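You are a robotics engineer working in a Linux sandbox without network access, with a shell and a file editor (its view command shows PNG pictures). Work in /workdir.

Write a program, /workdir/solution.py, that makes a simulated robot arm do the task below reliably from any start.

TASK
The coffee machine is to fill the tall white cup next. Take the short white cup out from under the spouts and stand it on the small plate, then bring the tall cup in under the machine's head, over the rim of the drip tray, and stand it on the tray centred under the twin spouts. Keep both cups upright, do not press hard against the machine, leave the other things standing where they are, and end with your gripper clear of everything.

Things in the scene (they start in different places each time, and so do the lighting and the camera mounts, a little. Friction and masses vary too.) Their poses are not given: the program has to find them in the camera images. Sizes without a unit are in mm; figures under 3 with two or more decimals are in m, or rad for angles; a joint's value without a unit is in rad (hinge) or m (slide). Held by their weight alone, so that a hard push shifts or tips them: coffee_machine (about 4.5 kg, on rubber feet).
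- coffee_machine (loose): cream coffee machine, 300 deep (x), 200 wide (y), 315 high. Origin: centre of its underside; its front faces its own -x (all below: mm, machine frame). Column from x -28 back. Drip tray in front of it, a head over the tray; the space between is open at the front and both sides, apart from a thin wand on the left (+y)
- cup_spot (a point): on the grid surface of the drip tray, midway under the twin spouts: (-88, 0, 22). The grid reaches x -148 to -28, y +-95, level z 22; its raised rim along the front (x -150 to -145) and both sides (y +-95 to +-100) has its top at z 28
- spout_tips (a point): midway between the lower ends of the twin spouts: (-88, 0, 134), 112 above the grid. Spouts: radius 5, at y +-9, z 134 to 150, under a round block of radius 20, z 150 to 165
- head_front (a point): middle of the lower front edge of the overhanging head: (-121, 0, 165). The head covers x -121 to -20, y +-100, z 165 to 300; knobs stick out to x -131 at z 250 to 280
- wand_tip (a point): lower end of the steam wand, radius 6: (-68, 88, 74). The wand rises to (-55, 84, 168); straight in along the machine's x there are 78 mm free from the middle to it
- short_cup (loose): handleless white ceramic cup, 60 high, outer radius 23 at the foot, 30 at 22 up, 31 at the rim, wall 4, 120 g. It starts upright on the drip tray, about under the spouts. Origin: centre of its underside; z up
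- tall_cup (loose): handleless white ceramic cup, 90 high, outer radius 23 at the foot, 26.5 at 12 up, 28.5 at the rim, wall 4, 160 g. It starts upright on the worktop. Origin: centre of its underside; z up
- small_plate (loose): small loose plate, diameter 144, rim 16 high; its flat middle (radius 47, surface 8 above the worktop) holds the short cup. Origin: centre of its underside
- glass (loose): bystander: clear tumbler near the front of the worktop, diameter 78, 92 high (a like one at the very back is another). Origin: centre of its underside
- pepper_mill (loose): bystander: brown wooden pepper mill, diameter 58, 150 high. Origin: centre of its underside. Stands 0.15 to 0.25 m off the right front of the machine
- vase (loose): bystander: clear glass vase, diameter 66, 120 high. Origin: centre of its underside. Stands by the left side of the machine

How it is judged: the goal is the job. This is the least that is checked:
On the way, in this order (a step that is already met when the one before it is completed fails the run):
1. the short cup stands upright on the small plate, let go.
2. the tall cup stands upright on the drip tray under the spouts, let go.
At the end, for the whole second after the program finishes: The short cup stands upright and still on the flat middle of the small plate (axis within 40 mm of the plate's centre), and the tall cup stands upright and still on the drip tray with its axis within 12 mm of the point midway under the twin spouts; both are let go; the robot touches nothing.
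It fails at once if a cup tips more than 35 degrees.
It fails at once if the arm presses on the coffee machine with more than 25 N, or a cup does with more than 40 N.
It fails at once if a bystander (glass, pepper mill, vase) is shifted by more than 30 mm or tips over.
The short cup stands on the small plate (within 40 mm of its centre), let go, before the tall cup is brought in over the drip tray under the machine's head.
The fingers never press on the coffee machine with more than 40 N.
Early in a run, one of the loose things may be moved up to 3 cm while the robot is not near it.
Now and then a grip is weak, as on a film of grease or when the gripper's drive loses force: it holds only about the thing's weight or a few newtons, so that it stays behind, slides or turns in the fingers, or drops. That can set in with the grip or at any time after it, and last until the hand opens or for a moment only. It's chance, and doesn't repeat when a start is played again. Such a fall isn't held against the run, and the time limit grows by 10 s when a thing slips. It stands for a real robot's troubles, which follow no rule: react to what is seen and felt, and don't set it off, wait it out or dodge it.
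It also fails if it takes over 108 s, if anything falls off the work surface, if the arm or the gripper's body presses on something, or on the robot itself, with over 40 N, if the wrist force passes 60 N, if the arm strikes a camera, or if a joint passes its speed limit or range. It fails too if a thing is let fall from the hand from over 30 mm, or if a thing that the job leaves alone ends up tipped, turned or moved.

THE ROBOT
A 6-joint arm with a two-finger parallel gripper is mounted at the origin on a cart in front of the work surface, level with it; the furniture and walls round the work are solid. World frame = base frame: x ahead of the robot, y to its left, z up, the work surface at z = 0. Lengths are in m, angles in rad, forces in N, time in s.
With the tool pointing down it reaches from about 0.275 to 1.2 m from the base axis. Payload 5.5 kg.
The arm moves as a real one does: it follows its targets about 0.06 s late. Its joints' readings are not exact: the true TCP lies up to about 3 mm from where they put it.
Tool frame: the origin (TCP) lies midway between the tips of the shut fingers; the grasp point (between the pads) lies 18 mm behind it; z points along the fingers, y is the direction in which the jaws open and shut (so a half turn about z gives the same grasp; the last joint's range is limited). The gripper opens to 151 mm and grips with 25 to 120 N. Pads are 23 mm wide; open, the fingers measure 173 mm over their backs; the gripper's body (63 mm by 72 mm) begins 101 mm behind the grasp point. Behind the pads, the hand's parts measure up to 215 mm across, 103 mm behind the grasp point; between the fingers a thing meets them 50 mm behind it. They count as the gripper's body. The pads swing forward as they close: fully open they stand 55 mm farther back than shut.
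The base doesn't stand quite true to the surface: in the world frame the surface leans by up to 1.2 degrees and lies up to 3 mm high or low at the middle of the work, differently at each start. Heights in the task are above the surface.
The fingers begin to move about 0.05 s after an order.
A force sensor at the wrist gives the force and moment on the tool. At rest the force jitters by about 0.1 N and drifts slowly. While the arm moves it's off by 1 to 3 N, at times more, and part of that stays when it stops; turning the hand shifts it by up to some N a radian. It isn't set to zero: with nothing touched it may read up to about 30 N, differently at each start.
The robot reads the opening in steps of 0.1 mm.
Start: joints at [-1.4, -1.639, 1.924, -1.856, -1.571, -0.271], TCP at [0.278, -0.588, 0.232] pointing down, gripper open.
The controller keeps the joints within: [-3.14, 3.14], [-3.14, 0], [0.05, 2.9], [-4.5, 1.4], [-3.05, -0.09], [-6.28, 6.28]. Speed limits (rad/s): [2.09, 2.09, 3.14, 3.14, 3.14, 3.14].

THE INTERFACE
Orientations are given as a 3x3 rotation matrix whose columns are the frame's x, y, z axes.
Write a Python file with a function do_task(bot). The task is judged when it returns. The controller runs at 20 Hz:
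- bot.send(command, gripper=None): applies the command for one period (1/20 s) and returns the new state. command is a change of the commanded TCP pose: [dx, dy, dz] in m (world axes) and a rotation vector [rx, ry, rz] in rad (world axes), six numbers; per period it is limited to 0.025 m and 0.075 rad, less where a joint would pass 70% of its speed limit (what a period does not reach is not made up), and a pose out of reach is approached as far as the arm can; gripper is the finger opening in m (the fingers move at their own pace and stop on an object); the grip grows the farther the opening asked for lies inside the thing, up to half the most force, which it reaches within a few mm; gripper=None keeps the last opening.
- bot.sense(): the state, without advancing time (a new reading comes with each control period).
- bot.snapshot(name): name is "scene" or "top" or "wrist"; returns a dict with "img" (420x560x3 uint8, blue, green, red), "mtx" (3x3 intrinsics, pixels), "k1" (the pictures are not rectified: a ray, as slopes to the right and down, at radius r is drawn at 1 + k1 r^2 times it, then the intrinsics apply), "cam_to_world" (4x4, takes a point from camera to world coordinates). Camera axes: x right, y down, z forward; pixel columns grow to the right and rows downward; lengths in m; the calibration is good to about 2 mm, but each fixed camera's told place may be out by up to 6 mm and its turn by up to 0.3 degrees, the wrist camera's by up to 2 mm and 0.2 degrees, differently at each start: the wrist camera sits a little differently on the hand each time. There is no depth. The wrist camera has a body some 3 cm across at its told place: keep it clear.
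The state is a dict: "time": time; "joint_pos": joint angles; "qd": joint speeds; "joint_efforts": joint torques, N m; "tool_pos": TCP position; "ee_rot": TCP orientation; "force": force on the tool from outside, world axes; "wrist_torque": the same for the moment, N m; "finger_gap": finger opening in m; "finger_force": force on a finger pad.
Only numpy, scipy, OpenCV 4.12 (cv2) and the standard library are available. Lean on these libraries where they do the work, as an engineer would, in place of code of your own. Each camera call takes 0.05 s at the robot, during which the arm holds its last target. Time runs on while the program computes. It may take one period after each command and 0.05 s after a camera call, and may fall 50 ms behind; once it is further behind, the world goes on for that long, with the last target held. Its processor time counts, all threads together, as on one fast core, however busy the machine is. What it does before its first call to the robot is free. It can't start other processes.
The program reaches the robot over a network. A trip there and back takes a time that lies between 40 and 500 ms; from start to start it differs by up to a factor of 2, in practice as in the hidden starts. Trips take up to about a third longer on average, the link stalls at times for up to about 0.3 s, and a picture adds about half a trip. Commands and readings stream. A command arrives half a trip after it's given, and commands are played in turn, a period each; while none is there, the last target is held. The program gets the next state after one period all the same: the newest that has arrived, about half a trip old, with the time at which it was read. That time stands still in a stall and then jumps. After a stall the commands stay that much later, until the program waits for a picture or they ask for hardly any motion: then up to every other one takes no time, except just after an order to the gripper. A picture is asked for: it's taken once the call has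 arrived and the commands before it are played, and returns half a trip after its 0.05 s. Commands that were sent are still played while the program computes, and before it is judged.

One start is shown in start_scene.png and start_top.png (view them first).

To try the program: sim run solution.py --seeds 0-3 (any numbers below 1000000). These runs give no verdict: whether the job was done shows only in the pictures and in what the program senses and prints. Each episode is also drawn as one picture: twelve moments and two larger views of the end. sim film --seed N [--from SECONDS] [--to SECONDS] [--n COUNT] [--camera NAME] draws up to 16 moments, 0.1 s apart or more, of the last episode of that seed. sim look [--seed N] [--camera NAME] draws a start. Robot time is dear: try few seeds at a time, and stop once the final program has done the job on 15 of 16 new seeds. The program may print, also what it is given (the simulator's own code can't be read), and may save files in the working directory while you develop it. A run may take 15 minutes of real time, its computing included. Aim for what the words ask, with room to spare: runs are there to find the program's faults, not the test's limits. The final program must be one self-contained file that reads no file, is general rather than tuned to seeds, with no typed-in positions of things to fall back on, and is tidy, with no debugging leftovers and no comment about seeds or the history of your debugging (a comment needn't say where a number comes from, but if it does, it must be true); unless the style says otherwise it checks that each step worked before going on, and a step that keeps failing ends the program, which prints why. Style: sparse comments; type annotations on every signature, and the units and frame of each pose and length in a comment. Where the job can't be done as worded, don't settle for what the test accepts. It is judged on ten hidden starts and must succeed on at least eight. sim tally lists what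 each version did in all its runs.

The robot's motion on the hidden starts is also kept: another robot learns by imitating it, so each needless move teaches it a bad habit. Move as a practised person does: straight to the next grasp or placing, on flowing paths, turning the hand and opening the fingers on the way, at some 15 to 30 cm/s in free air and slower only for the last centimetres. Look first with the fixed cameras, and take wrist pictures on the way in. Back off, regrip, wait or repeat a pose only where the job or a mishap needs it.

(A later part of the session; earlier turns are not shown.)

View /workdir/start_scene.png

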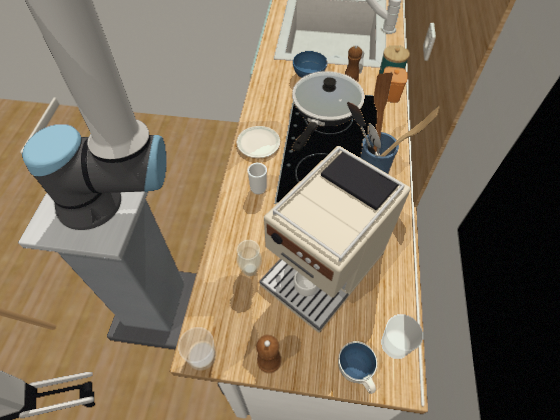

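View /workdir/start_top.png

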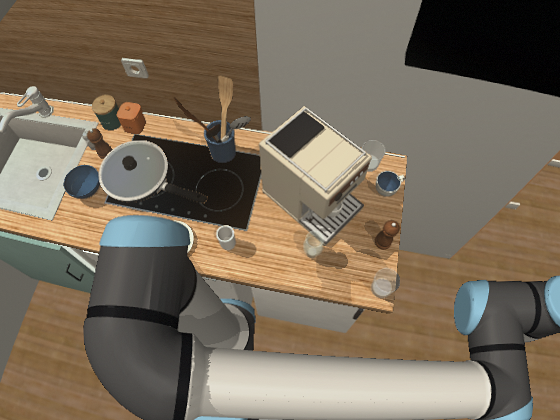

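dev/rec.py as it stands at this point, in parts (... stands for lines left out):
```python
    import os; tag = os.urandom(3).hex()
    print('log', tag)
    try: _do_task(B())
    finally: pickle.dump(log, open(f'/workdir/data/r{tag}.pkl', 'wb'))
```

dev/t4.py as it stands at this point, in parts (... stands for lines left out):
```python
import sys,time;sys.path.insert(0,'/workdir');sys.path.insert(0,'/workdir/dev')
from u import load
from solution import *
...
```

```bash
cd /workdir; cat > solution.py <<'E'
"""Swap the cups at the coffee machine: the short cup to the plate, the tall cup under the spouts.

Lengths are in m, angles in rad, forces in N, time in s. Frames:
  world    the robot's base frame
  surface  the world frame, tilted and raised onto the worktop
  thing    origin at the centre of a thing's underside, z up (the machine's front faces its -x)
  tool     origin at the TCP, z along the fingers, y across the jaws, x towards the wrist camera
A "pose" is a 4x4 matrix. A "hand" is [x, y, z, heading, pitch] in the world frame: the point
between the pads, the bearing of the fingers and how far they point below the horizontal.
A "waypoint" is a hand followed by the speed (m/s) of the stretch that leads to it.
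"""
from __future__ import annotations

from collections import deque
from copy import deepcopy
from dataclasses import dataclass
from itertools import product
from typing import Any, Iterable

import cv2
import numpy as np
from scipy.ndimage import maximum_filter, uniform_filter1d
from scipy.spatial import ConvexHull
from scipy.spatial.transform import Rotation

Array = np.ndarray
cv2.setNumThreads(1)

# Outlines of the round things: (height, radius) from foot to top, m, thing frame.
PROFILES = {
    "short cup": np.array([(0, .023), (.022, .030), (.060, .031)]),
    "tall cup": np.array([(0, .023), (.012, .0265), (.090, .0285)]),
    "plate": np.array([(0, .047), (.016, .072)]),
    "glass": np.array([(0, .033), (.092, .039)]),
    "vase": np.array([(0, .019), (.020, .024), (.055, .033), (.100, .023), (.118, .029)]),
    "mill": np.array([(0, .029), (.035, .027), (.070, .019), (.100, .024), (.124, .024)]),
}
# Upright cylinders that contain them: (radius, height), m.
BULK = {"short cup": (.031, .060), "tall cup": (.0285, .090), "plate": (.072, .016),
        "glass": (.039, .092), "vase": (.033, .120), "mill": (.029, .150)}
CUPS = ("short cup", "tall cup")
BYSTANDERS = ("glass", "vase", "mill")
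THINGS = ("machine", *PROFILES)
CUP_WALL = .004  # m
PLATE_SPOT = np.array([0, 0, .008])  # m, plate frame
CUP_SPOT = np.array([-.088, 0, .022])  # m, machine frame
# Boxes (lower corner, upper corner), m, machine frame: head, column, knobs, wand, tray.
MACHINE_BOXES = np.array([[(-.121, -.1, .165), (.15, .1, .315)], [(-.028, -.1, 0), (.15, .1, .3)],
                          [(-.131, -.07, .25), (-.12, .07, .28)], [(-.074, .078, .068), (-.049, .094, .168)],
                          [(-.15, -.1, 0), (-.028, .1, .028)]])
SEARCH_AREA = ((.33, .80), (-.55, .55))  # m, world x and y: the worktop within easy reach

PINCH = .0235  # m from the TCP back to the middle of the pads when they hold a cup
OPEN = {"short cup": .080, "tall cup": .076}  # m, finger opening round a cup
GRIP_HEIGHT = {"short cup": .038, "tall cup": .058}  # m above the cup's foot
TOLERANCE = {"short cup": .022, "tall cup": .007}  # m between a placed cup's axis and its spot
ATTEMPTS = 5


class Mishap(Exception):
    """A step did not work out."""


# ---------------------------------------------------------------- geometry

def pose_of(shift: Iterable[float], turn: Iterable[float] = (0, 0, 0)) -> Array:
    """Pose from a shift (m) and a rotation vector (rad)."""
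    pose = np.eye(4)
    pose[:3, :3], pose[:3, 3] = cv2.Rodrigues(np.array(turn, float))[0], shift
    return pose


def transform(pose: Array, points: Array) -> Array:
    return points @ pose[:3, :3].T + pose[:3, 3]


def grid(*axes: Iterable[float]) -> Array:
    return np.stack(np.meshgrid(*axes, indexing="ij"), -1).reshape(-1, len(axes))


def apart(a: Array, b: Array) -> Array:
    """Horizontal distance (m) between points or hands."""
    return np.linalg.norm(a[..., :2] - b[..., :2], axis=-1)


def tool_pose(state: dict) -> Array:
    """World pose of the tool as the robot reports it."""
    pose = np.eye(4)
    pose[:3, :3], pose[:3, 3] = state["ee_rot"], state["tool_pos"]
    return pose


def hand_poses(hands: Array) -> Array:
    """World poses of the tool for hands (..., 5)."""
    ch, sh, cp, sp = np.cos(hands[..., 3]), np.sin(hands[..., 3]), np.cos(hands[..., 4]), np.sin(hands[..., 4])
    x, z = np.stack([sp * ch, sp * sh, cp], -1), np.stack([cp * ch, cp * sh, -sp], -1)
    poses = np.zeros((*hands.shape[:-1], 4, 4))
    poses[..., :3, :] = np.stack([x, np.cross(z, x), z, hands[..., :3] + PINCH * z], -1)
    poses[..., 3, 3] = 1
    return poses


def hand_of(tool: Array) -> Array:
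    """The hand for a world pose of the tool."""
    heading, pitch = np.arctan2(tool[0, 1], -tool[1, 1]), np.arctan2(-tool[2, 2], tool[2, 0])
    return np.array([*(tool[:3, 3] - PINCH * tool[:3, 2]), heading, pitch])


def finger_spheres(gap: float) -> Array:
    """Spheres (x, y, z, radius), m, tool frame, that cover the pads and their links at an opening (m)."""
    half = gap / 2
    back = .08 - np.sqrt(.08 ** 2 - min(half, .076) ** 2)
    pad = [np.linspace((x, half + .007, -back - .007, .008), (x, half + .009, -back - .055, .010), 6)
           for x in (-.005, .005)]
    outer = [np.linspace((x, half + .021, -back - .066, .010), (x, .024, -.155, .011), 8) for x in (-.014, .014)]
    inner = np.linspace((0, half - .002, -back - .064, .009), (0, .010, -.128, .011), 6)
    side = np.vstack([*pad, *outer, inner])
    return np.vstack([side, side * (1, -1, 1, 1)])


# Spheres (x, y, z, radius), m, tool frame: the gripper's body, then the wrist camera.
BODY_SPHERES = np.vstack([np.linspace((0, 0, -.165, .042), (0, 0, -.34, .052), 6), (.081, .0095, -.223, .022)])


def arm_points(tools: Array) -> Array:
    """World points (..., 7, 3), m, along the arm for tool poses: three in the wrist, two elbow, two shoulder."""
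    z = tools[..., :3, 2]
    wrist = tools[..., :3, 3] - .399 * z
    radius = np.maximum(np.hypot(wrist[..., 0], wrist[..., 1]), .175)
    pan = np.arctan2(wrist[..., 1], wrist[..., 0]) - np.arcsin(.174 / radius)
    side = np.stack([-np.sin(pan), np.cos(pan), 0 * pan], -1)
    axis = np.cross(z, side)
    wrist_2 = wrist - .12 * axis / np.linalg.norm(axis, axis=-1, keepdims=True)
    wrist_1 = wrist_2 - .174 * side
    shoulder = np.zeros_like(wrist) + (0, 0, .181)
    reach = np.linalg.norm(wrist_1 - shoulder, axis=-1, keepdims=True)
    out = (wrist_1 - shoulder) / reach
    along = np.clip((.613 ** 2 - .572 ** 2 + reach ** 2) / (2 * reach), 0, .613)
    elbow = shoulder + along * out + np.sqrt(.613 ** 2 - along ** 2) * np.cross(out, side)
    return np.stack([wrist, wrist_2, wrist_1, elbow, elbow + .176 * side, shoulder + .176 * side, shoulder], -2)


# ---------------------------------------------------------------- what the cameras see

def machine_edges() -> tuple[Array, Array]:
    """Points on the edges of the machine's dark patches (m, machine frame) and the edges' directions.

    Seen from outside, each edge runs with the dark side on its right.
    """
    lid = [((.041, -.065, .307), (.041, .065, .307), 14), ((.125, -.075, .304), (.055, -.075, .304), 8),
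           ((.055, .075, .304), (.125, .075, .304), 8)]
    panel = [((-.1225, .035, .286), (-.1225, -.08, .286), 12), ((-.1225, -.08, .245), (-.1225, .035, .245), 12),
             ((-.1225, .088, .249), (-.1225, .088, .279), 5), ((-.1225, -.088, .279), (-.1225, -.088, .249), 5)]
    bar = [((-.1245, -.04, .201), (-.1245, .04, .201), 10), ((-.1245, .045, .203), (-.1245, .045, .206), 4),
           ((-.1245, -.045, .206), (-.1245, -.045, .203), 4)]
    lines = lid + panel + bar
    for y in .019 * np.arange(-4, 5):  # the slots of the grid
        lines += [((-.132, y + .0028, .0222), (-.046, y + .0028, .0222), 4),
                  ((-.046, y - .0028, .0222), (-.132, y - .0028, .0222), 4),
                  ((-.1378, y - .0005, .0222), (-.1378, y + .0005, .0222), 2),
                  ((-.0382, y + .0005, .0222), (-.0382, y - .0005, .0222), 2)]
    points = np.vstack([np.linspace(a, b, n) for a, b, n in lines])
    runs = np.vstack([np.tile(np.subtract(b, a), (n, 1)) for a, b, n in lines])
    return points, runs / np.linalg.norm(runs, axis=1, keepdims=True)


MACHINE_EDGES = machine_edges()


def outline(name: str, eyes: Array, close: bool) -> tuple[Array, Array, Array]:
    """Edge points (n, k, 3), their directions and which of them show, seen from eyes (n, 3); m, thing frame."""
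    if name == "machine":
        points, runs = (np.broadcast_to(a, (len(eyes), *a.shape)) for a in MACHINE_EDGES)
        return points, runs, np.ones(points.shape[:2], bool)
    count = 36 if close else 24
    heights, radii = PROFILES[name].T
    slopes = np.diff(radii) / np.diff(heights)
    span, bearing, up = np.hypot(eyes[:, :1], eyes[:, 1:2]), np.arctan2(eyes[:, 1:2], eyes[:, :1]), eyes[:, 2:]
    full_turn = np.linspace(0, 2 * np.pi, count, endpoint=False)
    parts = []

    def ring(radius: float, height: float, angles: Array, shown: Array | bool) -> None:
        c, s = np.cos(bearing + angles), np.sin(bearing + angles)
        parts.append((np.stack([radius * c, radius * s, 0 * c + height], -1), np.stack([-s, c, 0 * c], -1),
                      np.broadcast_to(shown, c.shape)))

    ring(radii[-1], heights[-1], full_turn, True)
    if name in CUPS and close:
        ring(radii[-1] - CUP_WALL, heights[-1], full_turn, True)
    if name != "plate":
        near = np.linspace(-1.2, 1.2, count // 3)
        ring(radii[0], 0, near, name in BYSTANDERS or span * np.cos(near) > radii[0] + slopes[0] * up)
        z = np.linspace(.06, .94, count // 3) * heights[-1]
        r, slope = np.interp(z, heights, radii), slopes[np.searchsorted(heights, z) - 1]
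        graze = (r + slope * (up - z)) / span
        for side in (-1, 1):
            angle = bearing + side * np.arccos(np.clip(graze, -1, 1))
            c, s = np.cos(angle), np.sin(angle)
            parts.append((np.stack([r * c, r * s, 0 * c + z], -1), np.stack([slope * c, slope * s, 0 * c + 1], -1),
                          np.abs(graze) < .95))
    points, runs, shown = (np.concatenate(part, 1) for part in zip(*parts))
    return points, runs, shown


def sample(image: Array, pixels: Array) -> Array:
    """Bilinear samples at pixels (n, k, 2); zero outside the picture."""
    return cv2.remap(image, pixels.astype(np.float32), None, cv2.INTER_LINEAR)


class View:
    """One picture with its calibration, its colour and edge maps, and a mask of the robot."""

    def __init__(self, camera: str, shot: dict, state: dict) -> None:
        self.camera, self.close, self.k1 = camera, camera == "wrist", shot["k1"]
        self.told = np.array(shot["cam_to_world"])  # world pose of the camera
        self.focal, self.centre = np.diag(shot["mtx"])[:2], np.array(shot["mtx"])[:2, 2]  # pixels
        blue, green, red = cv2.split(cv2.log(cv2.GaussianBlur(shot["img"].astype(np.float32), (0, 0), .7) + 6))
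        self.light = (blue + green + red) / 3
        self.pale = blue - red  # low on wood, high on white things, in shadow as well
        self.brown = red - green
        self.channels = cv2.merge([cv2.exp(self.light / 2) / 5, 1.5 * self.pale])
        gx, gy = (cv2.split(cv2.Sobel(self.channels, -1, dx, 1 - dx, scale=1 / 8)) for dx in (1, 0))
        xx, yy, xy = (a[0] * b[0] + a[1] * b[1] for a, b in ((gx, gx), (gy, gy), (gx, gy)))
        scale = 1 / (xx + yy + .025 ** 2)
        # Cosine and sine of twice the gradient's angle, fading where there is no edge.
        self.edges = cv2.GaussianBlur(cv2.merge([(xx - yy) * scale, 2 * xy * scale]), (0, 0), .9)
        self.free = self.mask_robot(tool_pose(state), state["finger_gap"])

    def project(self, pose: Array, points: Array) -> Array:
        """Pixels of world points (m) for a world pose of the camera."""
        local = (points - pose[:3, 3]) @ pose[:3, :3]
        slopes = np.clip(local[..., :2] / np.maximum(local[..., 2:], 1e-3), -1.2, 1.2)
        return slopes * (1 + self.k1 * (slopes[..., :1] ** 2 + slopes[..., 1:] ** 2)) * self.focal + self.centre

    def mask_robot(self, tool: Array, gap: float) -> Array:
        """One where the robot is not in the picture, for a world pose of the tool and an opening (m)."""
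        free = np.ones(self.light.shape, np.float32)
        spheres = finger_spheres(gap) if self.close else np.vstack([finger_spheres(gap), BODY_SPHERES[:-1]])
        centres, radii = transform(tool, spheres[:, :3]), spheres[:, 3]
        if self.close:
            free[322:, 75:405] = 0  # the gripper's body
        else:
            joints = arm_points(tool)
            links = np.linspace(joints[:-1], joints[1:], 14).reshape(-1, 3)
            centres, radii = np.vstack([centres, links]), np.r_[radii, np.full(len(links), .075)]
        depths = (centres - self.told[:3, 3]) @ self.told[:3, 2]
        for pixel, radius, depth in zip(self.project(self.told, centres), radii, depths):
            if depth > .04:
                cv2.circle(free, pixel.astype(int).tolist(), int(self.focal[0] * radius / depth) + 2, 0, -1)
        return free

    def edge_offsets(self, pixels: Array, normals: Array, reach: int, brightening: bool) -> tuple[Array, Array]:
        """Distance (pixels) along each normal to the likeliest edge within reach, and a robust weight for it."""
        steps = np.arange(-reach - 1, reach + 1.1, .25)
        profile = sample(self.channels, pixels[:, None] + steps[:, None] * normals[:, None])
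        change, steps = profile[:, 4:] - profile[:, :-4], steps[2:-2]
        strength = np.maximum(change[..., 0], 0) if brightening else np.linalg.norm(change, axis=-1)
        peaks = (strength == maximum_filter(strength, (1, 5))) & (np.abs(steps) <= reach)
        appeal = peaks * strength / (strength + .05) * np.exp(-(steps / reach) ** 2)
        rows, best = np.arange(len(pixels)), np.clip(appeal.argmax(1), 2, len(steps) - 3)
        before, at, after = (strength[rows, best + k] for k in (-2, 0, 2))
        offsets = steps[best] + np.clip(.25 * (after - before) / np.maximum(2 * at - before - after, 1e-6), -.25, .25)
        return offsets, (appeal.max(1) > 0) * at ** 2 / (at ** 2 + .025 ** 2) / (1 + (offsets / (.35 * reach)) ** 2)


# ---------------------------------------------------------------- the estimate of the scene

class Scene:
    """Gaussian estimate of the worktop, the cameras' errors and the things' poses, fitted to edges.

    Each part has a shift (m) and a rotation vector (rad): the surface about the middle of the
    search area, a camera in its own frame, a thing in the surface frame.
    """

    SLOT = {name: slice(6 * i, 6 * i + 6) for i, name in enumerate(("surface", "scene", "top", "wrist", *THINGS))}
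    MIDDLE = np.array([*np.mean(SEARCH_AREA, 1), 0])  # m, world
    STANDING = np.array([.01, .01, .0004, .002, .002, 1e-4])  # spread of a thing on its support
    HELD = np.array([.008, .008, .008, .12, .12, 1e-4])  # spread of a cup in the fingers
    IN_SIGHT = .3  # least share of a thing's edges that must show
    GOOD_MATCH = .24

    def __init__(self) -> None:
        self.mean = np.zeros(6 * len(self.SLOT))
        self.cov = np.eye(len(self.mean)) * 1e-8
        self.known: list[str] = []
        self.loosen("surface", np.array([1e-4, 1e-4, .0025, .011, .011, 1e-4]))
        for camera, shift, turn in (("scene", .004, .003), ("top", .004, .003), ("wrist", .0012, .002)):
            self.loosen(camera, np.repeat([shift, turn], 3))

    def loosen(self, name: str, spread: Array) -> None:
        slot = self.SLOT[name]
        self.cov[slot, :] = self.cov[:, slot] = 0
        self.cov[slot, slot] = np.diag(spread ** 2)

    def params(self, name: str) -> Array:
        """A part's six numbers, as a writable slice."""
        return self.mean[self.SLOT[name]]

    def local_pose(self, name: str) -> Array:
        return pose_of(self.params(name)[:3], self.params(name)[3:])

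    def surface(self) -> Array:
        """World pose of the surface frame."""
        return pose_of(self.MIDDLE) @ self.local_pose("surface") @ pose_of(-self.MIDDLE)

    def pose(self, name: str) -> Array:
        """World pose of a thing."""
        return self.surface() @ self.local_pose(name)

    def foot(self, name: str) -> Array:
        """World position (m) of a thing's origin."""
        return self.pose(name)[:3, 3]

    def camera(self, view: View) -> Array:
        """Corrected world pose of a view's camera."""
        return view.told @ self.local_pose(view.camera)

    def in_machine(self, points: Array) -> Array:
        """World points (m) in the machine's frame."""
        return transform(np.linalg.inv(self.pose("machine")), points)

    def put(self, name: str, pose: Array) -> None:
        """Take a round thing to be at a world pose; its turn about its own axis is dropped."""
        local = np.linalg.inv(self.surface()) @ pose
        turn = Rotation.align_vectors([local[:3, 2]], [(0, 0, 1)])[0].as_rotvec()
        self.params(name)[:] = *local[:3, 3], *turn

    def stand(self, name: str, foot: Array) -> None:
        """Take a round thing to stand upright on a world point (m)."""
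        self.params(name)[:] = *transform(np.linalg.inv(self.surface()), foot), 0, 0, 0
        if name not in self.known:
            self.known.append(name)

    def hidden(self, name: str, eye: Array, points: Array) -> Array:
        """Which points of a thing lie behind the machine or a cup, seen from the eye; m, world."""
        result = np.zeros(points.shape[:-1], bool)
        for other in ("machine", *CUPS):
            if other not in self.known or (other == name and other in CUPS):
                continue
            inverse = np.linalg.inv(self.pose(other))
            start = transform(inverse, eye)
            rays = transform(inverse, points) - start
            if other == "machine":
                for box in MACHINE_BOXES[:2]:  # shrunk, so that they do not hide their own faces
                    low, high = ((corner - start) / rays for corner in box + [(.003, .003, .003), (0, -.003, -.018)])
                    enter, leave = np.minimum(low, high).max(-1), np.maximum(low, high).min(-1)
                    result |= (enter < leave) & (enter < 1) & (leave > 0)
            else:
                radius, height = BULK[other]
                level, fall = rays[..., :2], rays[..., 2]
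                nearest = np.clip(-(level @ start[:2]) / (level ** 2).sum(-1),
                                  (height - start[2]) / fall, np.minimum(1, -start[2] / fall))
                miss = np.linalg.norm(start[:2] + nearest[..., None] * level, axis=-1)
                result |= (miss < radius + .003) & (start[2] + fall < height)
        return result

    def edges_seen(self, name: str, view: View, shifts: Array) -> tuple[Array, Array, Array, Array]:
        """For world shifts (n, 3), m, of a thing: its edge points (thing frame), pixels, normals, visibility."""
        pose, camera = self.pose(name), self.camera(view)
        eye = camera[:3, 3]
        local, runs, shown = outline(name, (eye - pose[:3, 3] - shifts) @ pose[:3, :3], view.close)
        points = transform(pose, local)
        moved = points + shifts[:, None]
        pixels = view.project(camera, moved)
        along = view.project(camera, moved + .001 * runs @ pose[:3, :3].T) - pixels
        normals = along[..., ::-1] * (1, -1) / (np.hypot(along[..., :1], along[..., 1:]) + 1e-9)
        hidden = self.hidden(name, eye, points[:1] if name == "machine" else moved)
        return local, pixels, normals, shown & ~hidden & (sample(view.free, pixels) > .99)

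    def match(self, name: str, views: list[View], shifts: Array = np.zeros((1, 3))) -> tuple[Array, Array]:
        """How well a thing's edges lie on the pictures' edges at each world shift (m), and the share in sight."""
        total = seen = np.zeros(len(shifts))
        for view in views:
            _, pixels, normals, shown = self.edges_seen(name, view, shifts)
            edges, nx, ny = sample(view.edges, pixels), normals[..., 0], normals[..., 1]
            total = total + ((edges[..., 0] * (nx * nx - ny * ny) + edges[..., 1] * 2 * nx * ny) * shown).mean(1)
            seen = seen + shown.mean(1)
        return total / (seen + .25), seen

    def refine(self, names: Iterable[str], views: list[View]) -> None:
        """Iterated Kalman update of the whole estimate from the edges of some things."""
        prior, information = self.mean.copy(), np.linalg.inv(self.cov)
        for reach in (5, 4, 3, 2, 2):  # pixels searched to either side of an edge
            hessian, gradient = information.copy(), information @ (prior - self.mean)
            for name, view in product(names, views):
                local, pixels, normals, shown = (a[0] for a in self.edges_seen(name, view, np.zeros((1, 3))))
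                if shown.sum() < 12:
                    continue
                local, pixels, normals = local[shown], pixels[shown], normals[shown]
                offsets, weights = view.edge_offsets(pixels, normals, reach, name == "machine")
                columns = np.r_[self.SLOT["surface"], self.SLOT[view.camera], self.SLOT[name]]
                jacobian = np.empty((len(local), len(columns)))
                for k, column in enumerate(columns):
                    self.mean[column] += 1e-5
                    moved = view.project(self.camera(view), transform(self.pose(name), local))
                    self.mean[column] -= 1e-5
                    jacobian[:, k] = ((moved - pixels) * normals).sum(1) / 1e-5
                weighted = jacobian.T * weights / (1.5 if view.close else 2.) ** 2
                hessian[np.ix_(columns, columns)] += weighted @ jacobian
                gradient[columns] += weighted @ offsets
            self.mean += np.linalg.solve(hessian, gradient)
        self.cov = np.linalg.inv(hessian)

    def seek(self, name: str, views: list[View], reach: float) -> tuple[float, Array]:
        """The best match within reach (m) of a thing's last place, and the thing's six numbers there."""
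        start, slope = self.params(name).copy(), self.surface()[:3, :3]
        steps = .003 * np.arange(-round(reach / .003), round(reach / .003) + 1)
        best = (-np.inf, start)
        for turn in (0, -.05, .05, -.1, .1, -.15, .15) if name == "machine" else (0,):
            self.params(name)[5] = start[5] + turn
            shifts = grid(steps, steps, [0])
            for _ in range(2):  # coarse, then fine
                quality = self.match(name, views, shifts @ slope.T)[0] - 1.2 * np.linalg.norm(shifts, axis=1)
                shift = shifts[quality.argmax()]
                shifts = shift + grid(.001 * np.arange(-2, 3), .001 * np.arange(-2, 3), [0])
            if quality.max() > best[0]:
                best = (float(quality.max()), start + np.r_[shift, 0, 0, turn])
            if best[0] > .36:
                break
        self.params(name)[:] = start
        return best

    def locate(self, name: str, views: list[View], reach: float = .042) -> float:
        """Measure afresh a standing thing within reach (m) of its last place; returns the match, 0 if none."""
        quality, params = self.seek(name, views, reach)
        if quality < self.GOOD_MATCH:
            return 0.
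        self.params(name)[:] = params
        if name not in BYSTANDERS:
            self.loosen(name, self.STANDING + (0, 0, 0, 0, 0, .04 * (name == "machine")))
            self.refine([name], views)
        return quality

    def recheck(self, names: Iterable[str], views: list[View]) -> None:
        """Follow any of the things that is in sight and has been moved."""
        for name in names:
            here, seen = self.match(name, views)
            if seen[0] > self.IN_SIGHT and here[0] < (.42 if name in BYSTANDERS else .47):
                quality, params = self.seek(name, views, .036)
                if quality > here[0] + .05 and apart(params, self.params(name)) > .005:
                    self.locate(name, views)

    def find_machine(self, views: list[View]) -> None:
        """Match the cream top with its black lid in the pictures redrawn at the top's height."""
        step, half = .005, 34  # m per cell; cells from the template's middle to its edge
        xs, ys = (np.arange(low - .2, high + .2, step) for low, high in SEARCH_AREA)
        plane = grid(xs, ys, [.3]).reshape(len(xs), len(ys), 3)
        plan = sum(np.exp(sample(view.light, view.project(view.told, plane))) for view in views)
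        cells = step * np.moveaxis(np.mgrid[-half:half + 1, -half:half + 1], 0, -1)
        best = (-np.inf, 0., 0., 0.)
        for yaw in np.radians(np.arange(-90, 91, 4)):
            x, y = cells @ (np.cos(yaw), np.sin(yaw)), cells @ (-np.sin(yaw), np.cos(yaw))
            top = (x > -.115) & (x < .145) & (np.abs(y) < .095)
            cream = ~((x > .042) & (x < .135) & (np.abs(y) < .075))
            template = np.where(top, cream - cream[top].mean(), 0).astype(np.float32)
            _, score, _, (column, row) = cv2.minMaxLoc(cv2.matchTemplate(plan, template, cv2.TM_CCORR))
            best = max(best, (score, xs[row + half], ys[column + half], yaw))
        self.params("machine")[[0, 1, 5]] = best[1:]
        self.known.append("machine")

    def colour_fit(self, name: str, views: list[View], feet: Array) -> Array:
        """How far the colours inside a thing standing on each of feet (m, world) suit it, 0 to 1."""
        height, radius = PROFILES[name][-1]
        levels = {"plate": [.6], "glass": [.05], "vase": [.1, .3]}.get(name, [.15, .4, .65, .9])
        points = feet[:, None] + grid([-.4 * radius, .4 * radius], [-.4 * radius, .4 * radius],
                                      height * np.array(levels))
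        cream = transform(self.pose("machine"), grid([-.08, -.05, 0], [-.05, 0, .05], [.3]))[None]
        total = seen = np.zeros(len(feet))
        for view in views:
            camera = self.camera(view)
            pixels, reference = view.project(camera, points), view.project(camera, cream)
            light, pale, brown = (sample(image, pixels) - np.median(sample(image, reference))
                                  for image in (view.light, view.pale, view.brown))
            if name == "mill":
                fit = np.clip((brown - .2) / .15, 0, 1)
            else:
                least_pale, least_light = -.2 if name in BYSTANDERS else -.1, -.6 if name == "plate" else -1.3
                fit = np.clip((pale - least_pale) / .08 + 1, 0, 1) * (pale < .4) * (light > least_light)
            shown = (sample(view.free, pixels) > .99) & ~self.hidden(name, camera[:3, 3], points)
            total, seen = total + (fit * shown).sum(1), seen + shown.sum(1)
        return total / (seen + 1)

    def find(self, name: str, views: list[View]) -> float:
        """Search the worktop for a standing round thing with the fixed cameras; returns the best match."""
        feet = transform(self.surface(), grid(*(np.arange(low, high, .005) for low, high in SEARCH_AREA), [0]))
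        x, y, _ = self.in_machine(feet).T
        free = (np.abs(x) > .165) | (np.abs(y) > .115)
        if name == "vase":  # by the machine's left side
            free &= (np.abs(x) < .25) & (y > 0) & (y < .28)
        elif name == "mill":  # off the machine's front
            free &= (x < 0) & (np.hypot(x + .15, y) < .38)
        for other in set(self.known) - {"machine", name}:
            free &= apart(feet, self.foot(other)) > BULK[other][0] + .025
        feet = feet[free]
        colour = self.colour_fit(name, views, feet)
        likely = np.argsort(-colour)[:2000]
        self.stand(name, feet[0])
        quality = self.match(name, views, feet[likely] - feet[0])[0] * colour[likely]
        self.stand(name, feet[likely[quality.argmax()]])
        return float(quality.max())

    def find_held(self, name: str, view: View, tool: Array) -> tuple[float, Array]:
        """The best match and world pose of a cup that may have slid or turned in the fingers of the tool."""
        expected, rim = self.pose(name), pose_of((0, 0, BULK[name][1]))
        across = tool[:3, 1]
        slides = grid(np.arange(-.012, .0121, .0015), np.arange(-.039, .0121, .0015))  # ahead, up; m
        shifts = slides @ np.array([np.cross(across, (0, 0, -1)), (0, 0, 1)])
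        best = (-np.inf, expected)
        for tilt in (0, -.12, .12, -.25, .25, -.4, .4):
            trial = deepcopy(self)
            tilted = expected @ rim @ pose_of((0, 0, 0), tilt * across @ expected[:3, :3]) @ np.linalg.inv(rim)
            trial.put(name, tilted)
            trial.put(name, pose_of(shifts[trial.match(name, [view], shifts)[0].argmax()]) @ tilted)
            trial.cov = np.eye(len(trial.mean)) * 1e-10
            trial.loosen(name, self.HELD)
            trial.refine([name], [view])
            quality = float(trial.match(name, [view])[0][0]) - .1 * abs(tilt)
            if quality > best[0]:
                best = (quality, trial.pose(name))
            if best[0] > .45:
                break
        return best


# ---------------------------------------------------------------- planning

PERIOD = .05  # s
FAST, NEAR, SLOW = .28, .14, .06  # m/s
TURN_RATE = 1.0  # rad/s
MARGIN, TIGHT_MARGIN = .028, .018  # m of clearance aimed for: from the loose things; from machine, plate, worktop
BLOCKED = 15.  # cost of a path that all but touches something
MAX_HEADING = 1.6  # rad; beyond it the wrist would reach in over the back of the worktop
PITCHES = np.radians([26, 30, 34, 38, 42])
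LIFT = .011  # m above the grid: over the tray's rim, and with the tall cup still below the spouts
# Ways out from a cup's place with the cup: back along the heading (m), up (m), speed (m/s).
UNDER_HEAD_WAY = {
    "short cup": np.array([(0, LIFT, SLOW), (.035, .030, .10), (.075, .060, NEAR), (.105, .090, FAST)]),
    "tall cup": np.array([(0, LIFT, SLOW), (.040, .013, .09), (.072, .036, NEAR), (.108, .075, FAST)])}
UPWARD_WAY = np.array([(0, .015, SLOW), (0, .045, NEAR)])


@dataclass
class Grip:
    """A cup in the fingers and its pose in the tool frame."""
    name: str
    pose: Array

    @staticmethod
    def clean(name: str, pitch: float) -> Grip:
        """An upright cup taken at its grip height with the hand at a pitch (rad)."""
        return Grip(name, np.linalg.inv(hand_poses(np.array([0, 0, GRIP_HEIGHT[name], 0, pitch]))))

    def hands(self, foot: Array, headings: Array) -> Array:
        """Hands (n, 5), one for each heading, that hold the cup upright with its foot at a world point (m)."""
        pitch = np.clip(np.arctan2(-self.pose[2, 2], self.pose[0, 2]), .33, .85)
        hands = np.c_[np.zeros((len(headings), 3)), headings, np.full(len(headings), pitch)]
        hands[:, :3] = foot - (hand_poses(hands) @ self.pose)[:, :3, 3]
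        return hands


@dataclass
class Dock:
    """How the hand meets a cup's place: the waypoints that lead out with the cup and without, and their cost."""
    cost: float
    loaded: Array
    empty: Array

    @property
    def heading(self) -> float:
        return float(self.empty[0, 3])


def clearances(scene: Scene, hands: Array, gap: float, load: Grip | None, docking: str = "") -> Array:
    """Least distance, in margins, of the robot and its load from each obstacle along n paths of hands (n, k, 5).

    When docking at a cup's place, that cup is no obstacle, nor is what it stands on to the load.
    """
    tools = hand_poses(hands)
    spheres = np.vstack([finger_spheres(gap), BODY_SPHERES])
    robot = slice(len(spheres) + 3 if docking else None)
    if load:
        axis = grid([0], [0], np.linspace(.018, BULK[load.name][1] - .014, 3))
        spheres = np.vstack([spheres, np.c_[transform(load.pose, axis), np.full(3, .033)]])
    arm = arm_points(tools)
    centres = spheres[:, :3] @ tools[..., :3, :3].swapaxes(-1, -2) + tools[..., None, :3, 3]
    centres, radii = np.concatenate([arm[..., :3, :], centres], -2), np.r_[np.full(3, .065), spheres[:, 3]]
    elbow_fold = (np.linalg.norm(arm[..., 2, :] - arm[..., 6, :], axis=-1).min(1) - .19) / .06
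    local = scene.in_machine(centres[..., robot, :])
    result = [elbow_fold, (local[..., 2] - radii[robot]).min((1, 2)) / TIGHT_MARGIN]
    for low, high in MACHINE_BOXES:
        outside = np.maximum(np.maximum(low - local, local - high), 0)
        result.append((np.sqrt((outside ** 2).sum(-1)) - radii[robot]).min((1, 2)) / TIGHT_MARGIN)
    for name, (radius, height) in BULK.items():
        if name != docking and not (load and name == load.name):
            part, margin = (robot, TIGHT_MARGIN) if name == "plate" else (slice(None), MARGIN)
            x, y, z = np.moveaxis(centres[..., part, :] - scene.foot(name), -1, 0)
            distance = np.hypot(np.maximum(np.hypot(x, y) - radius, 0), np.maximum(z - height, 0))
            result.append((distance - radii[part]).min((1, 2)) / margin)
    return np.stack(result, 1)


def crowding(room: Array) -> Array:
    """Cost of passing obstacles closer than the margin."""
    return .5 * (np.maximum(1 / np.maximum(room, .02) - 1, 0) ** 1.3).sum(1)


def way_out(hands: Array, way: Array, veer: float) -> Array:
    """Waypoints (n, k, 6) away from n hands; once the fingertips are out they bear left by veer m per m."""
    back, up, speed = np.vstack([(0, 0, SLOW), way]).T
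    left = veer * np.maximum(back - .04, 0)
    cos, sin = np.cos(hands[:, 3:4]), np.sin(hands[:, 3:4])
    route = np.repeat(np.c_[hands, np.zeros(len(hands))][:, None], len(back), 1)
    route[..., 0] -= back * cos + left * sin
    route[..., 1] -= back * sin - left * cos
    route[..., 2] += up
    route[..., 5] = speed
    return route


def way_in(route: Array) -> Array:
    """The waypoints of a way out, travelled the other way."""
    return np.c_[route[::-1, :5], np.r_[NEAR, route[:0:-1, 5]]]


def over_tray(scene: Scene, point: Array) -> bool:
    """Whether a cup at a world point (m) is over the drip tray."""
    x, y, _ = scene.in_machine(point)
    return bool(-.16 < x < 0 and abs(y) < .11)


def plan_dock(scene: Scene, grip: Grip, foot: Array, heading: float, swing: float) -> Dock:
    """The clearest dock at a cup standing on foot (m, world), within swing of a heading (rad)."""
    turns = .08 * np.arange(-round(swing / .08), round(swing / .08) + 1)
    turns = turns[(heading + turns < MAX_HEADING) | (turns <= 0)]
    hands = grip.hands(foot, heading + turns)
    if over_tray(scene, foot):
        way, slope, veers = UNDER_HEAD_WAY[grip.name], max(hands[0, 4], .55), (0, .4, -.4)
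    else:
        way, slope, veers = UPWARD_WAY, .9, (0,)
    empty_way = np.array([(length * np.cos(slope), length * np.sin(slope), speed)
                          for length, speed in ((.055, .11), (.085, FAST), (.12, FAST))])
    best = None
    for veer in veers:
        loaded, empty = way_out(hands, way, veer), way_out(hands, empty_way, veer)
        room = np.minimum(clearances(scene, empty[..., :5], OPEN[grip.name], None, grip.name),
                          clearances(scene, loaded[..., :5], 2 * BULK[grip.name][0], grip, grip.name))
        cost = crowding(room) + .4 * turns ** 2 + .2 * abs(veer)
        if best is None or cost.min() < best.cost:
            best = Dock(float(cost.min()), loaded[cost.argmin()], empty[cost.argmin()])
        if best.cost < .2:
            break
    return best


def plan_transit(scene: Scene, worktop: Array, start: Array, goal: Array, gap: float, load: Grip | None) -> Array:
    """Waypoints of a short, clear arc between two hands that keeps any load over the worktop."""
    share = (1 - np.cos(np.linspace(0, np.pi, 19)))[:, None] / 2
    line = start + share * (goal - start)
    middle = (start[:2] + goal[:2]) / 2
    bulges = [share ** a * (1 - share) ** b for a, b in ((.35, .35), (.9, .9), (.4, 1.3), (1.3, .4))]
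    arcs = np.array([line + bulge / bulge.max() * np.r_[-inward * middle / np.linalg.norm(middle), rise, 0, 0]
                     for bulge, inward, rise in product(bulges, (0, .04, .08, .12), .03 * np.arange(7))])
    efforts = 2 * np.linalg.norm(np.diff(arcs[..., :3], axis=1), axis=-1).sum(1) + np.abs(arcs - line).max(1).sum(1)
    if load:
        efforts += 8 * np.maximum(beyond(worktop, arcs).max(1) - .015, 0)
    # An obstacle that is close at either end is only asked not to come much closer.
    allowance = np.maximum(.5 - clearances(scene, np.array([[start, goal]]), gap, load), 0)
    best = (np.inf, line)
    for batch in np.array_split(np.argsort(efforts), 8):
        if efforts[batch[0]] > best[0]:
            break
        cost = crowding((clearances(scene, arcs[batch, 1:-1], gap, load) + allowance) / 1.15) + efforts[batch]
        if cost.min() < best[0]:
            best = (cost.min(), arcs[batch[cost.argmin()]])
    if best[0] >= BLOCKED:
        raise Mishap("there is no clear path")
    return np.c_[best[1][1:], np.full(len(share) - 1, FAST)]


def beyond(hull: Array, points: Array) -> Array:
    """How far (m) world points lie outside a convex outline given by the equations of its sides."""
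    return (points[..., :2] @ hull[:, :2].T + hull[:, 2]).max(-1)


def trajectory(start: Array, waypoints: Array) -> Array:
    """Hands, one per period, through waypoints, with rounded corners and a soft start and stop."""
    hands = np.vstack([start, waypoints[:, :5]])
    steps = np.diff(hands, axis=0)
    arm = arm_points(hand_poses(hands))
    wrist = arm[:, 2] - arm[:, 6]  # m from the shoulder, world axes
    wrist_speed = np.minimum(.4, 1.1 * np.linalg.norm(wrist[1:], axis=1))  # m/s; spares the shoulder's speed
    durations = np.max([np.linalg.norm(steps[:, :3], axis=1) / waypoints[:, 5],
                        np.linalg.norm(steps[:, 3:], axis=1) / TURN_RATE,
                        np.linalg.norm(np.diff(wrist, axis=0), axis=1) / wrist_speed], axis=0)
    knots = np.r_[0, np.cumsum(durations + 1e-6)]
    times = np.arange(-3 * PERIOD, knots[-1] + 5 * PERIOD, PERIOD)
    path = np.stack([np.interp(times, knots, column) for column in hands.T], 1)
    for _ in range(2):
        path = uniform_filter1d(path, 5, axis=0, mode="nearest")
    return path


# ---------------------------------------------------------------- the robot

class Robot:
    """Streams motions to the arm and keeps watch on the wrist force and the grip."""

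    BUMP = 15.  # N of sudden change that counts as a collision
    FIRM = 40.  # N on a pad in a sound grip
    SLIP = .0002  # m of change in the opening; the cups taper, so sliding shows in it
    LEAD = .0009  # m by which the order may run ahead of the arm on touching down, which bounds the force

    def __init__(self, bot: Any) -> None:
        self.bot = bot
        self.state = bot.sense()
        self.target = tool_pose(self.state)  # ordered world pose of the tool
        self.opening = self.state["finger_gap"]  # m, ordered
        self.held_gap: float | None = None  # m, the opening of the grip that is being watched
        self.forces = deque([self.state["force"]], maxlen=16)  # N, world axes

    @property
    def hand(self) -> Array:
        return hand_of(self.target)

    @property
    def holding(self) -> bool:
        return self.state["finger_gap"] > self.opening + .0015

    @property
    def firm(self) -> bool:
        return self.holding and self.state["finger_force"] > self.FIRM

    @property
    def slipping(self) -> bool:
        return self.held_gap is not None and (
            not self.firm or abs(self.state["finger_gap"] - self.held_gap) > self.SLIP)

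    def step(self, pose: Array) -> None:
        """Order a world pose of the tool for one period."""
        turn = Rotation.from_matrix(pose[:3, :3] @ self.target[:3, :3].T).as_rotvec()
        self.state = self.bot.send(np.r_[pose[:3, 3] - self.target[:3, 3], turn], self.opening)
        self.target = pose
        self.forces.append(self.state["force"])

    def move(self, waypoints: Array) -> None:
        """Follow waypoints; back off from a collision, brake if the cup slips."""
        path = trajectory(self.hand, waypoints)
        self.forces = deque([self.state["force"]], maxlen=16)
        for i, pose in enumerate(hand_poses(path)):
            self.step(pose)
            if np.linalg.norm(self.forces[-1] - self.forces[0]) > self.BUMP:
                self.play(path, i - np.cumsum([2, 2, 2, 2, 1.5, 1, .7, .4, .2]))
                raise Mishap("the hand met something")
            if self.slipping:
                self.play(path, i + np.cumsum([.7, .45, .2]))
                raise Mishap("the cup is slipping")

    def play(self, path: Array, places: Array) -> None:
        """Order the hands at some places, counted in periods, along a path."""
        hands = np.stack([np.interp(places, np.arange(len(path)), column) for column in path.T], 1)
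        for pose in hand_poses(hands):
            self.step(pose)

    def touch_down(self, depth: float) -> None:
        """Creep down by at most depth (m), until the load is felt to stand."""
        floor, unloaded = self.target[2, 3] - depth, np.median(self.forces, axis=0)[2]  # m and N, world z
        for _ in range(120):
            height = self.state["tool_pos"][2]
            if self.state["force"][2] - unloaded > 2.5 or height < floor + .0003:
                return
            pose = self.target.copy()
            pose[2, 3] = np.clip(max(height - self.LEAD, floor), pose[2, 3] - .0004, pose[2, 3])
            self.step(pose)

    def close(self, width: float) -> None:
        """Close the fingers on a thing of some width (m)."""
        self.opening = width - .012
        for _ in range(40):
            self.step(self.target)
            if self.state["finger_gap"] < width:
                return

    def open(self, opening: float) -> None:
        """Open the fingers to an opening (m)."""
        self.opening, self.held_gap = opening, None
        for _ in range(40):
            self.step(self.target)
            if self.state["finger_gap"] > opening - .012:
                return
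        raise Mishap("the fingers do not open")

    def look(self, *cameras: str) -> list[View]:
        shots = [self.bot.snapshot(camera) for camera in cameras]
        self.state = self.bot.sense()
        if np.linalg.norm(self.state["tool_pos"] - self.target[:3, 3]) > .005:  # the controller cut a motion short
            self.target = hand_poses(hand_of(tool_pose(self.state)))
        return [View(camera, shot, self.state) for camera, shot in zip(cameras, shots)]


# ---------------------------------------------------------------- the job

class Job:
    """Moves the cups, checks each step, and recovers from slips."""

    def __init__(self, bot: Any) -> None:
        self.robot, self.scene = Robot(bot), Scene()
        self.load: Grip | None = None
        self.lost = False  # whether the cup in question has to be searched for
        self.exit = np.empty((0, 6))  # waypoints that take the hand out of where it is
        self.worktop = np.empty((0, 3))  # sides of an area known to be worktop, world frame

    @property
    def facing(self) -> float:
        """The heading (rad) that leads straight into the machine."""
        return float(self.scene.params("machine")[5])

    def spot(self, name: str) -> Array:
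        """World point (m) on which a cup's foot is to stand."""
        if name == "short cup":
            return transform(self.scene.pose("plate"), PLATE_SPOT)
        return transform(self.scene.pose("machine"), CUP_SPOT)

    def in_place(self, name: str) -> bool:
        return not (self.load or self.lost) and apart(self.scene.foot(name), self.spot(name)) < TOLERANCE[name]

    def look(self, *cameras: str) -> list[View]:
        views = self.robot.look(*cameras)
        if self.load:
            self.scene.put(self.load.name, tool_pose(self.robot.state) @ self.load.pose)
        return views

    def survey(self) -> None:
        """Find everything with the fixed cameras; the short cup, hidden by the head, is seen on the way in."""
        scene, views = Scene(), self.look("scene", "top")
        scene.find_machine(views)
        if not scene.locate("machine", views, .015):
            raise Mishap("the machine is not to be seen")
        for name in ("plate", "tall cup", "mill", "vase", "glass"):
            if scene.find(name, views) < .2:
                raise Mishap(f"the {name} is not to be seen")
            scene.locate(name, views, .006)
        tray = transform(scene.pose("machine"), CUP_SPOT)
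        self.worktop = ConvexHull([tray[:2], *(scene.foot(name)[:2] for name in scene.known[1:])]).equations
        scene.stand("short cup", tray)
        self.scene = scene

    def dock(self, grip: Grip, foot: Array, heading: float, swing: float) -> Dock:
        """A clear dock at a world point (m), within swing of a heading (rad)."""
        dock = plan_dock(self.scene, grip, foot, heading, swing)
        if dock.cost >= BLOCKED:
            raise Mishap(f"there is no room for the hand round the {grip.name}")
        return dock

    def choose_grip(self, name: str) -> Grip:
        """The grip whose pitch leaves most room both where the cup is and where it goes."""
        grips, places = [Grip.clean(name, pitch) for pitch in PITCHES], (self.scene.foot(name), self.spot(name))
        costs = [sum(plan_dock(self.scene, grip, foot, self.facing, .8).cost for foot in places) for grip in grips]
        return grips[int(np.argmin(costs))]

    def travel(self, goal: Array) -> None:
        """Leave the last place and go on to a hand in one motion."""
        start = self.exit[-1, :5] if len(self.exit) else self.robot.hand
        arc = plan_transit(self.scene, self.worktop, start, goal, self.robot.opening, self.load)
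        route, self.exit = np.vstack([self.exit, arc]), np.empty((0, 6))
        self.robot.move(route)

    def approach(self, grip: Grip) -> None:
        """Bring the open fingers round a cup, with a close look at it on the way."""
        scene, robot, name = self.scene, self.robot, grip.name
        dock = self.dock(grip, scene.foot(name), self.facing, .8)
        robot.opening = OPEN[name]
        self.travel(dock.empty[-1, :5])
        if over_tray(scene, scene.foot(name)):
            views, machine = self.look("scene", "wrist"), scene.pose("machine")
            if not scene.locate("machine", views):
                raise Mishap("the machine is not where it was")
            scene.stand(name, transform(scene.pose("machine") @ np.linalg.inv(machine), scene.foot(name)))
            for bystander in BYSTANDERS:
                if scene.match(bystander, views[:1])[1][0] > scene.IN_SIGHT:
                    scene.locate(bystander, views[:1], .036)
        else:
            views = self.look("wrist")
        if not scene.locate(name, views[-1:]):
            self.lost = True
            raise Mishap(f"the {name} is not where it was")
        robot.move(way_in(self.dock(grip, scene.foot(name), dock.heading, .24).empty)[1:])

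    def pick(self, name: str) -> None:
        scene, robot, grip = self.scene, self.robot, self.choose_grip(name)
        again = plan_dock(scene, grip, scene.foot(name), robot.hand[3], .24)
        if apart(robot.hand, scene.foot(name)) < .02 and again.cost < BLOCKED:  # the fingers are still round it
            self.exit = np.empty((0, 6))
            if np.abs(again.empty[0, :5] - robot.hand).max() > .002:
                robot.move(again.empty[:1])
        else:
            self.approach(grip)
        width = 2 * BULK[name][0]
        robot.close(width)
        self.load = Grip(name, np.linalg.inv(robot.target) @ scene.pose(name))
        scene.recheck([thing for thing in THINGS if thing != name], self.look("scene"))
        if not robot.firm or abs(robot.state["finger_gap"] - width) > .008:
            self.release(scene.foot(name))
            raise Mishap(f"the grip on the {name} is not sound")
        robot.held_gap = robot.state["finger_gap"]
        self.exit = plan_dock(scene, self.load, scene.foot(name), robot.hand[3], 0).loaded[1:]

    def see_load(self, view: View) -> tuple[float, float]:
        """Measure how the cup sits; returns how far it is from a clean grip's height (m) and from upright (rad)."""
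        name, tool = self.load.name, tool_pose(self.robot.state)
        quality, pose = self.scene.find_held(name, view, tool)
        if not self.robot.holding or quality < .2:
            self.load, self.lost = None, True
            raise Mishap(f"the {name} is no longer in the fingers")
        self.load = Grip(name, np.linalg.inv(tool) @ pose)
        self.scene.put(name, pose)
        return abs(hand_of(tool)[2] - pose[2, 3] - GRIP_HEIGHT[name]), float(np.arccos(min(pose[2, 2], 1)))

    def deliver(self, name: str) -> None:
        """Carry the held cup to its spot, with a look at it and the spot on the way, and stand it there."""
        scene, robot = self.scene, self.robot
        if apart(scene.foot(name), self.spot(name)) > .05:
            self.travel(self.dock(self.load, self.spot(name), self.facing, .8).loaded[-1, :5])
        elif len(self.exit):
            route, self.exit = self.exit[:1], np.empty((0, 6))
            robot.move(route)
        if name == "short cup":
            views = self.look("scene", "wrist")
            scene.recheck(("plate", *BYSTANDERS), views[:1])
        else:
            views = self.look("wrist")
        slide, tilt = self.see_load(views[-1])
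        if name == "tall cup" and (slide > .009 or tilt > .12):
            raise Mishap("the tall cup has shifted too far in the fingers to pass under the head")
        self.lower(self.spot(name), .003)

    def lower(self, foot: Array, hover: float) -> None:
        """Stand the held cup on a nearby world point (m), feeling its way down the last stretch, hover (m)."""
        robot, hand = self.robot, self.robot.hand
        route = way_in(self.dock(self.load, foot, hand[3], .24).loaded)
        distance, floor = apart(hand, route[-1]), route[-1, 2]
        route = route[apart(route, route[-1]) < max(distance - .015, 1e-6)]
        route[-1, 2] += hover
        ceiling = hand[2] if distance < .004 else max(hand[2], floor + LIFT)
        route = np.vstack([(*hand[:2], ceiling, *hand[3:], SLOW), route])
        route[:, 2] = np.minimum(route[:, 2], ceiling)
        robot.move(route)
        robot.touch_down(robot.hand[2] - floor + .004)
        self.release(foot)

    def release(self, foot: Array) -> None:
        """Let the cup go on a world point (m) and see that it stands."""
        scene, robot, name = self.scene, self.robot, self.load.name
        robot.open(OPEN[name])
        self.load = None
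        scene.stand(name, foot)
        self.lost = not scene.locate(name, self.look("wrist"), .021)
        if self.lost:
            raise Mishap(f"the {name} does not stand where it was let go")
        hand = robot.hand
        route = plan_dock(scene, Grip.clean(name, hand[4]), scene.foot(name), hand[3], 0).empty
        route[:, :3] += hand[:3] - route[0, :3]
        self.exit = route[1:] if over_tray(scene, foot) else route[1:3]

    def refuge(self) -> Array:
        """The nearest world point (m) on which the held cup can be stood."""
        scene, name = self.scene, self.load.name
        foot = scene.foot(name)
        if over_tray(scene, foot):
            on_grid = np.clip(scene.in_machine(foot), (-.117, -.04, CUP_SPOT[2]), (-.07, .04, CUP_SPOT[2]))
            return transform(scene.pose("machine"), on_grid)
        below = transform(np.linalg.inv(scene.surface()), foot) * (1, 1, 0)
        steps = .015 * np.arange(-14, 15)
        feet = transform(scene.surface(), below + grid(steps, steps, [0]))
        x, y, _ = scene.in_machine(feet).T
        free = (beyond(self.worktop, feet) < .01) & ((x < -.2) | (np.abs(y) > .19))
        for other in set(BULK) - {name}:
            free &= apart(feet, scene.foot(other)) > BULK[other][0] + (.04 if other == "plate" else .07)
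        feet = feet[free][np.argsort(apart(feet[free], foot))]
        if name == "short cup" and (not len(feet) or apart(foot, self.spot(name)) < apart(foot, feet[0]) + .1):
            return self.spot(name)
        for candidate in feet[:60:3]:
            if plan_dock(scene, self.load, candidate, self.robot.hand[3], .4).cost < 1.5:
                return candidate
        raise Mishap(f"there is nowhere to stand the {name}")

    def rescue(self) -> None:
        """After a mishap with a cup in the fingers: keep it if it still sits well, else stand it down."""
        scene, robot, name = self.scene, self.robot, self.load.name
        robot.held_gap, self.exit = None, np.empty((0, 6))
        slide, tilt = self.see_load(self.look("wrist")[0])
        foot = scene.foot(name)
        if robot.firm and slide < .007 and tilt < .1 and scene.params(name)[2] > .04 and not over_tray(scene, foot):
            robot.held_gap = robot.state["finger_gap"]
            return
        refuge = self.refuge()
        if apart(foot, refuge) > .02 and not over_tray(scene, refuge):
            self.travel(self.dock(self.load, refuge, robot.hand[3], .4).loaded[-1, :5])
            self.see_load(self.look("wrist")[0])
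        self.lower(refuge, .007)

    def search(self, name: str) -> None:
        """Draw the open hand back and look for a cup standing on the tray, the plate or the worktop."""
        self.robot.open(OPEN[name])
        hand, self.exit = self.robot.hand, np.empty((0, 6))
        under_head = over_tray(self.scene, hand[:3])
        if hand[2] < .16 or under_head:
            back, up = (.09, .06) if under_head else (.04, .07)  # m
            self.travel(hand + (-back * np.cos(hand[3]), -back * np.sin(hand[3]), up, 0, 0))
        views, trials = self.look("scene", "top", "wrist"), []
        self.scene.recheck(BYSTANDERS, views[:1])
        for foot in (self.spot("tall cup"), self.spot("short cup"), None):
            trial = deepcopy(self.scene)
            if foot is None:
                trial.find(name, views[:2])
            else:
                trial.stand(name, foot)
            other, = set(CUPS) - {name}
            quality = trial.locate(name, views, .009 if foot is None else .045)
            trials.append((quality * (apart(trial.foot(name), trial.foot(other)) > .05), trial))
        qualities, scenes = zip(*trials)
        if max(qualities) < .33:
            raise Mishap(f"the {name} is not to be seen standing anywhere; it may have fallen over")
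        self.scene, self.lost = scenes[int(np.argmax(qualities))], False

    def leave(self) -> None:
        """Draw the hand clear and see that the tall cup has stayed on its spot."""
        hand = self.exit[-1, :5] if len(self.exit) else self.robot.hand
        self.travel(hand + (-.025 * np.cos(hand[3]), -.025 * np.sin(hand[3]), .035, 0, 0))
        self.lost = not self.scene.locate("tall cup", self.look("wrist"), .021)

    def bring(self, name: str) -> None:
        """Get a cup onto its spot from wherever it is."""
        if self.load:
            self.rescue()
        if self.lost:
            self.search(name)
        if not self.in_place(name):
            if not self.load:
                self.pick(name)
            self.deliver(name)
        if name == CUPS[-1] and self.in_place(name):
            self.leave()
        if not self.in_place(name):
            raise Mishap(f"the {name} is not on its spot")


def do_task(bot: Any) -> None:
    job = Job(bot)
    for step, arguments in ((job.survey, ()), *((job.bring, (name,)) for name in CUPS)):
        for _ in range(ATTEMPTS):
            try:
                step(*arguments)
                break
            except Mishap as mishap:
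                print(f"At {job.robot.state['time']:.1f} s: {mishap}.")
        else:
            print(f"Giving up after {ATTEMPTS} attempts, for the reason above.")
            return
    short, tall = (1000 * apart(job.scene.foot(name), job.spot(name)) for name in CUPS)
    print(f"Done. As seen: short cup {short:.1f} mm from the plate's centre, tall cup {tall:.1f} mm from the spot.")
E
cat > dev/rec.py <<'E'


def _trace(cls, name, fmt):
    f = getattr(cls, name)
    def g(self, *a, **k):
        pre = fmt(self, a, None, None)
        r = f(self, *a, **k)
        fmt(self, a, r, pre)
        return r
    setattr(cls, name, g)
def _loc(s, a, r, pre):
    if pre is None: return s.foot(a[0]).copy()
    d = (s.foot(a[0]) - pre) * 1000
    if a[2:] != (.006,) and (a[0] not in BYSTANDERS or abs(d).max() > 6 or r < .35): print(f'  loc {a[0]} q={r:.2f} {d.round(1)}', end=';')
_trace(Scene, 'locate', _loc)
def _held(s, a, r, pre):
    if pre is None: return s.pose(a[0]).copy()
    print(f'  held q={r[0]:.2f} {((r[1]-pre)[:3,3]*1000).round(1)} tilt {np.degrees(np.arccos(r[1][2,2])):.1f}', end=';')
_trace(Scene, 'find_held', _held)
def _td(s, a, r, pre):
    if pre is None: return s.target[2, 3] - a[0] + .004
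    print(f'  touch {(s.state["tool_pos"][2]-pre)*1000:.1f} hand {np.degrees(s.hand[3:]).round()}')
_trace(Robot, 'touch_down', _td)
_do_task = do_task
def do_task(bot):
    import pickle, os
    log = []
    class B:
        def send(s, c, g=None):
            g2 = FAULT(bot, c, g) if 'FAULT' in globals() else g
            r = bot.send(c, g2); log.append(('send', np.array(c), g, r)); return r
        def sense(s):
            r = bot.sense(); log.append(('sense', r)); return r
        def snapshot(s, n):
            r = bot.snapshot(n); log.append(('snap', n, r)); return r
    tag = os.urandom(3).hex()
    print('log', tag)
    try: _do_task(B())
    finally: pickle.dump(log, open(f'/workdir/data/r{tag}.pkl', 'wb'))
E
cat solution.py dev/rec.py > dev/cur.py
cat > dev/t6.py <<'E'
import sys,time,glob,pickle;sys.path.insert(0,'/workdir');sys.path.insert(0,'/workdir/dev')
from solution import *
np.set_printoptions(precision=1,suppress=True,linewidth=200)
def shots(f):
    L=pickle.load(open(f,'rb'));out=[]
    for i,e in enumerate(L):
        if e[0]=='snap':
            s=next(x[1] for x in L[i:] if x[0]=='sense');out.append((e[1],e[2],s))
    return out
def job(S):
    class B:
        def sense(s): return S[0][2]
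        def snapshot(s,n): return S[n=='top'][1]
    j=Job(B());j.survey();return j
if __name__=='__main__':
  rng=np.random.default_rng(0)
  for f in sorted(glob.glob('data/r26*.pkl')):
    S=shots(f);t=time.process_time();j=job(S);sc=j.scene;t=time.process_time()-t
    W=[s for s in S if s[0]=='wrist'];SC=[s for s in S if s[0]=='scene']
    V=[View(*SC[1]),View(*W[0])];s0=deepcopy(sc)
    q=sc.locate('machine',V),sc.locate('short cup',V[1:]);print(f,round(t,2),np.round(q,2).tolist(),(sc.foot('machine')-s0.foot('machine'))*1e3)
    if len(W)>8:
        s2=deepcopy(sc);s2.stand('tall cup',transform(sc.pose('machine'),CUP_SPOT));s2.stand('short cup',np.array([2,2,0.]));s2.locate('machine',[View(*W[8])]);print('   final wrist',(s2.foot('machine')-sc.foot('machine'))*1e3,end=' ')
        s2=deepcopy(sc);s2.stand('short cup',np.array([2,2,0.]));v=View(*SC[4 if len(SC)>5 else 3]);s2.locate('machine',[v]);print('later scene',(s2.foot('machine')-sc.foot('machine'))*1e3,sc.match('machine',[v])[0].round(2).tolist())
    out=[]
    for k in range(3):
        s2=deepcopy(s0);a=rng.uniform(0,6.28);s2.params('machine')[[0,1,5]]+=.03*np.cos(a),.03*np.sin(a),rng.uniform(-.14,.14)*(k>0);t=time.process_time();s2.locate('machine',V);out.append(((s2.foot('machine')-sc.foot('machine'))*1e3,round(time.process_time()-t,2)))
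    print('   displaced',*out)
    for k,n,gk in((2,'short cup',1),(6,'tall cup',5)):
        tool=tool_pose(W[k][2]);g=Grip.clean(n,hand_of(tool_pose(W[gk][2]))[4]);g.pose[2,3]+=0
        v=View(*W[k]);o=[]
        for dz,tl in((0,0),(.02,0),(.01,.2)):
            sc.put(n,pose_of((0,0,dz))@tool@g.pose@pose_of((0,0,.05))@pose_of((0,0,0),(0,tl,0))@pose_of((0,0,-.05)));q,p=sc.find_held(n,v,tool);o.append(f'{q:.2f} {(p-tool@g.pose)[:3,3]*1e3} {np.degrees(np.arccos(p[2,2])):.1f}')
        print('   held',*o,sep=' | ');sc.stand(n,np.array([2,2,0.]))
E
OMP_NUM_THREADS=1 python3 dev/t6.py
```

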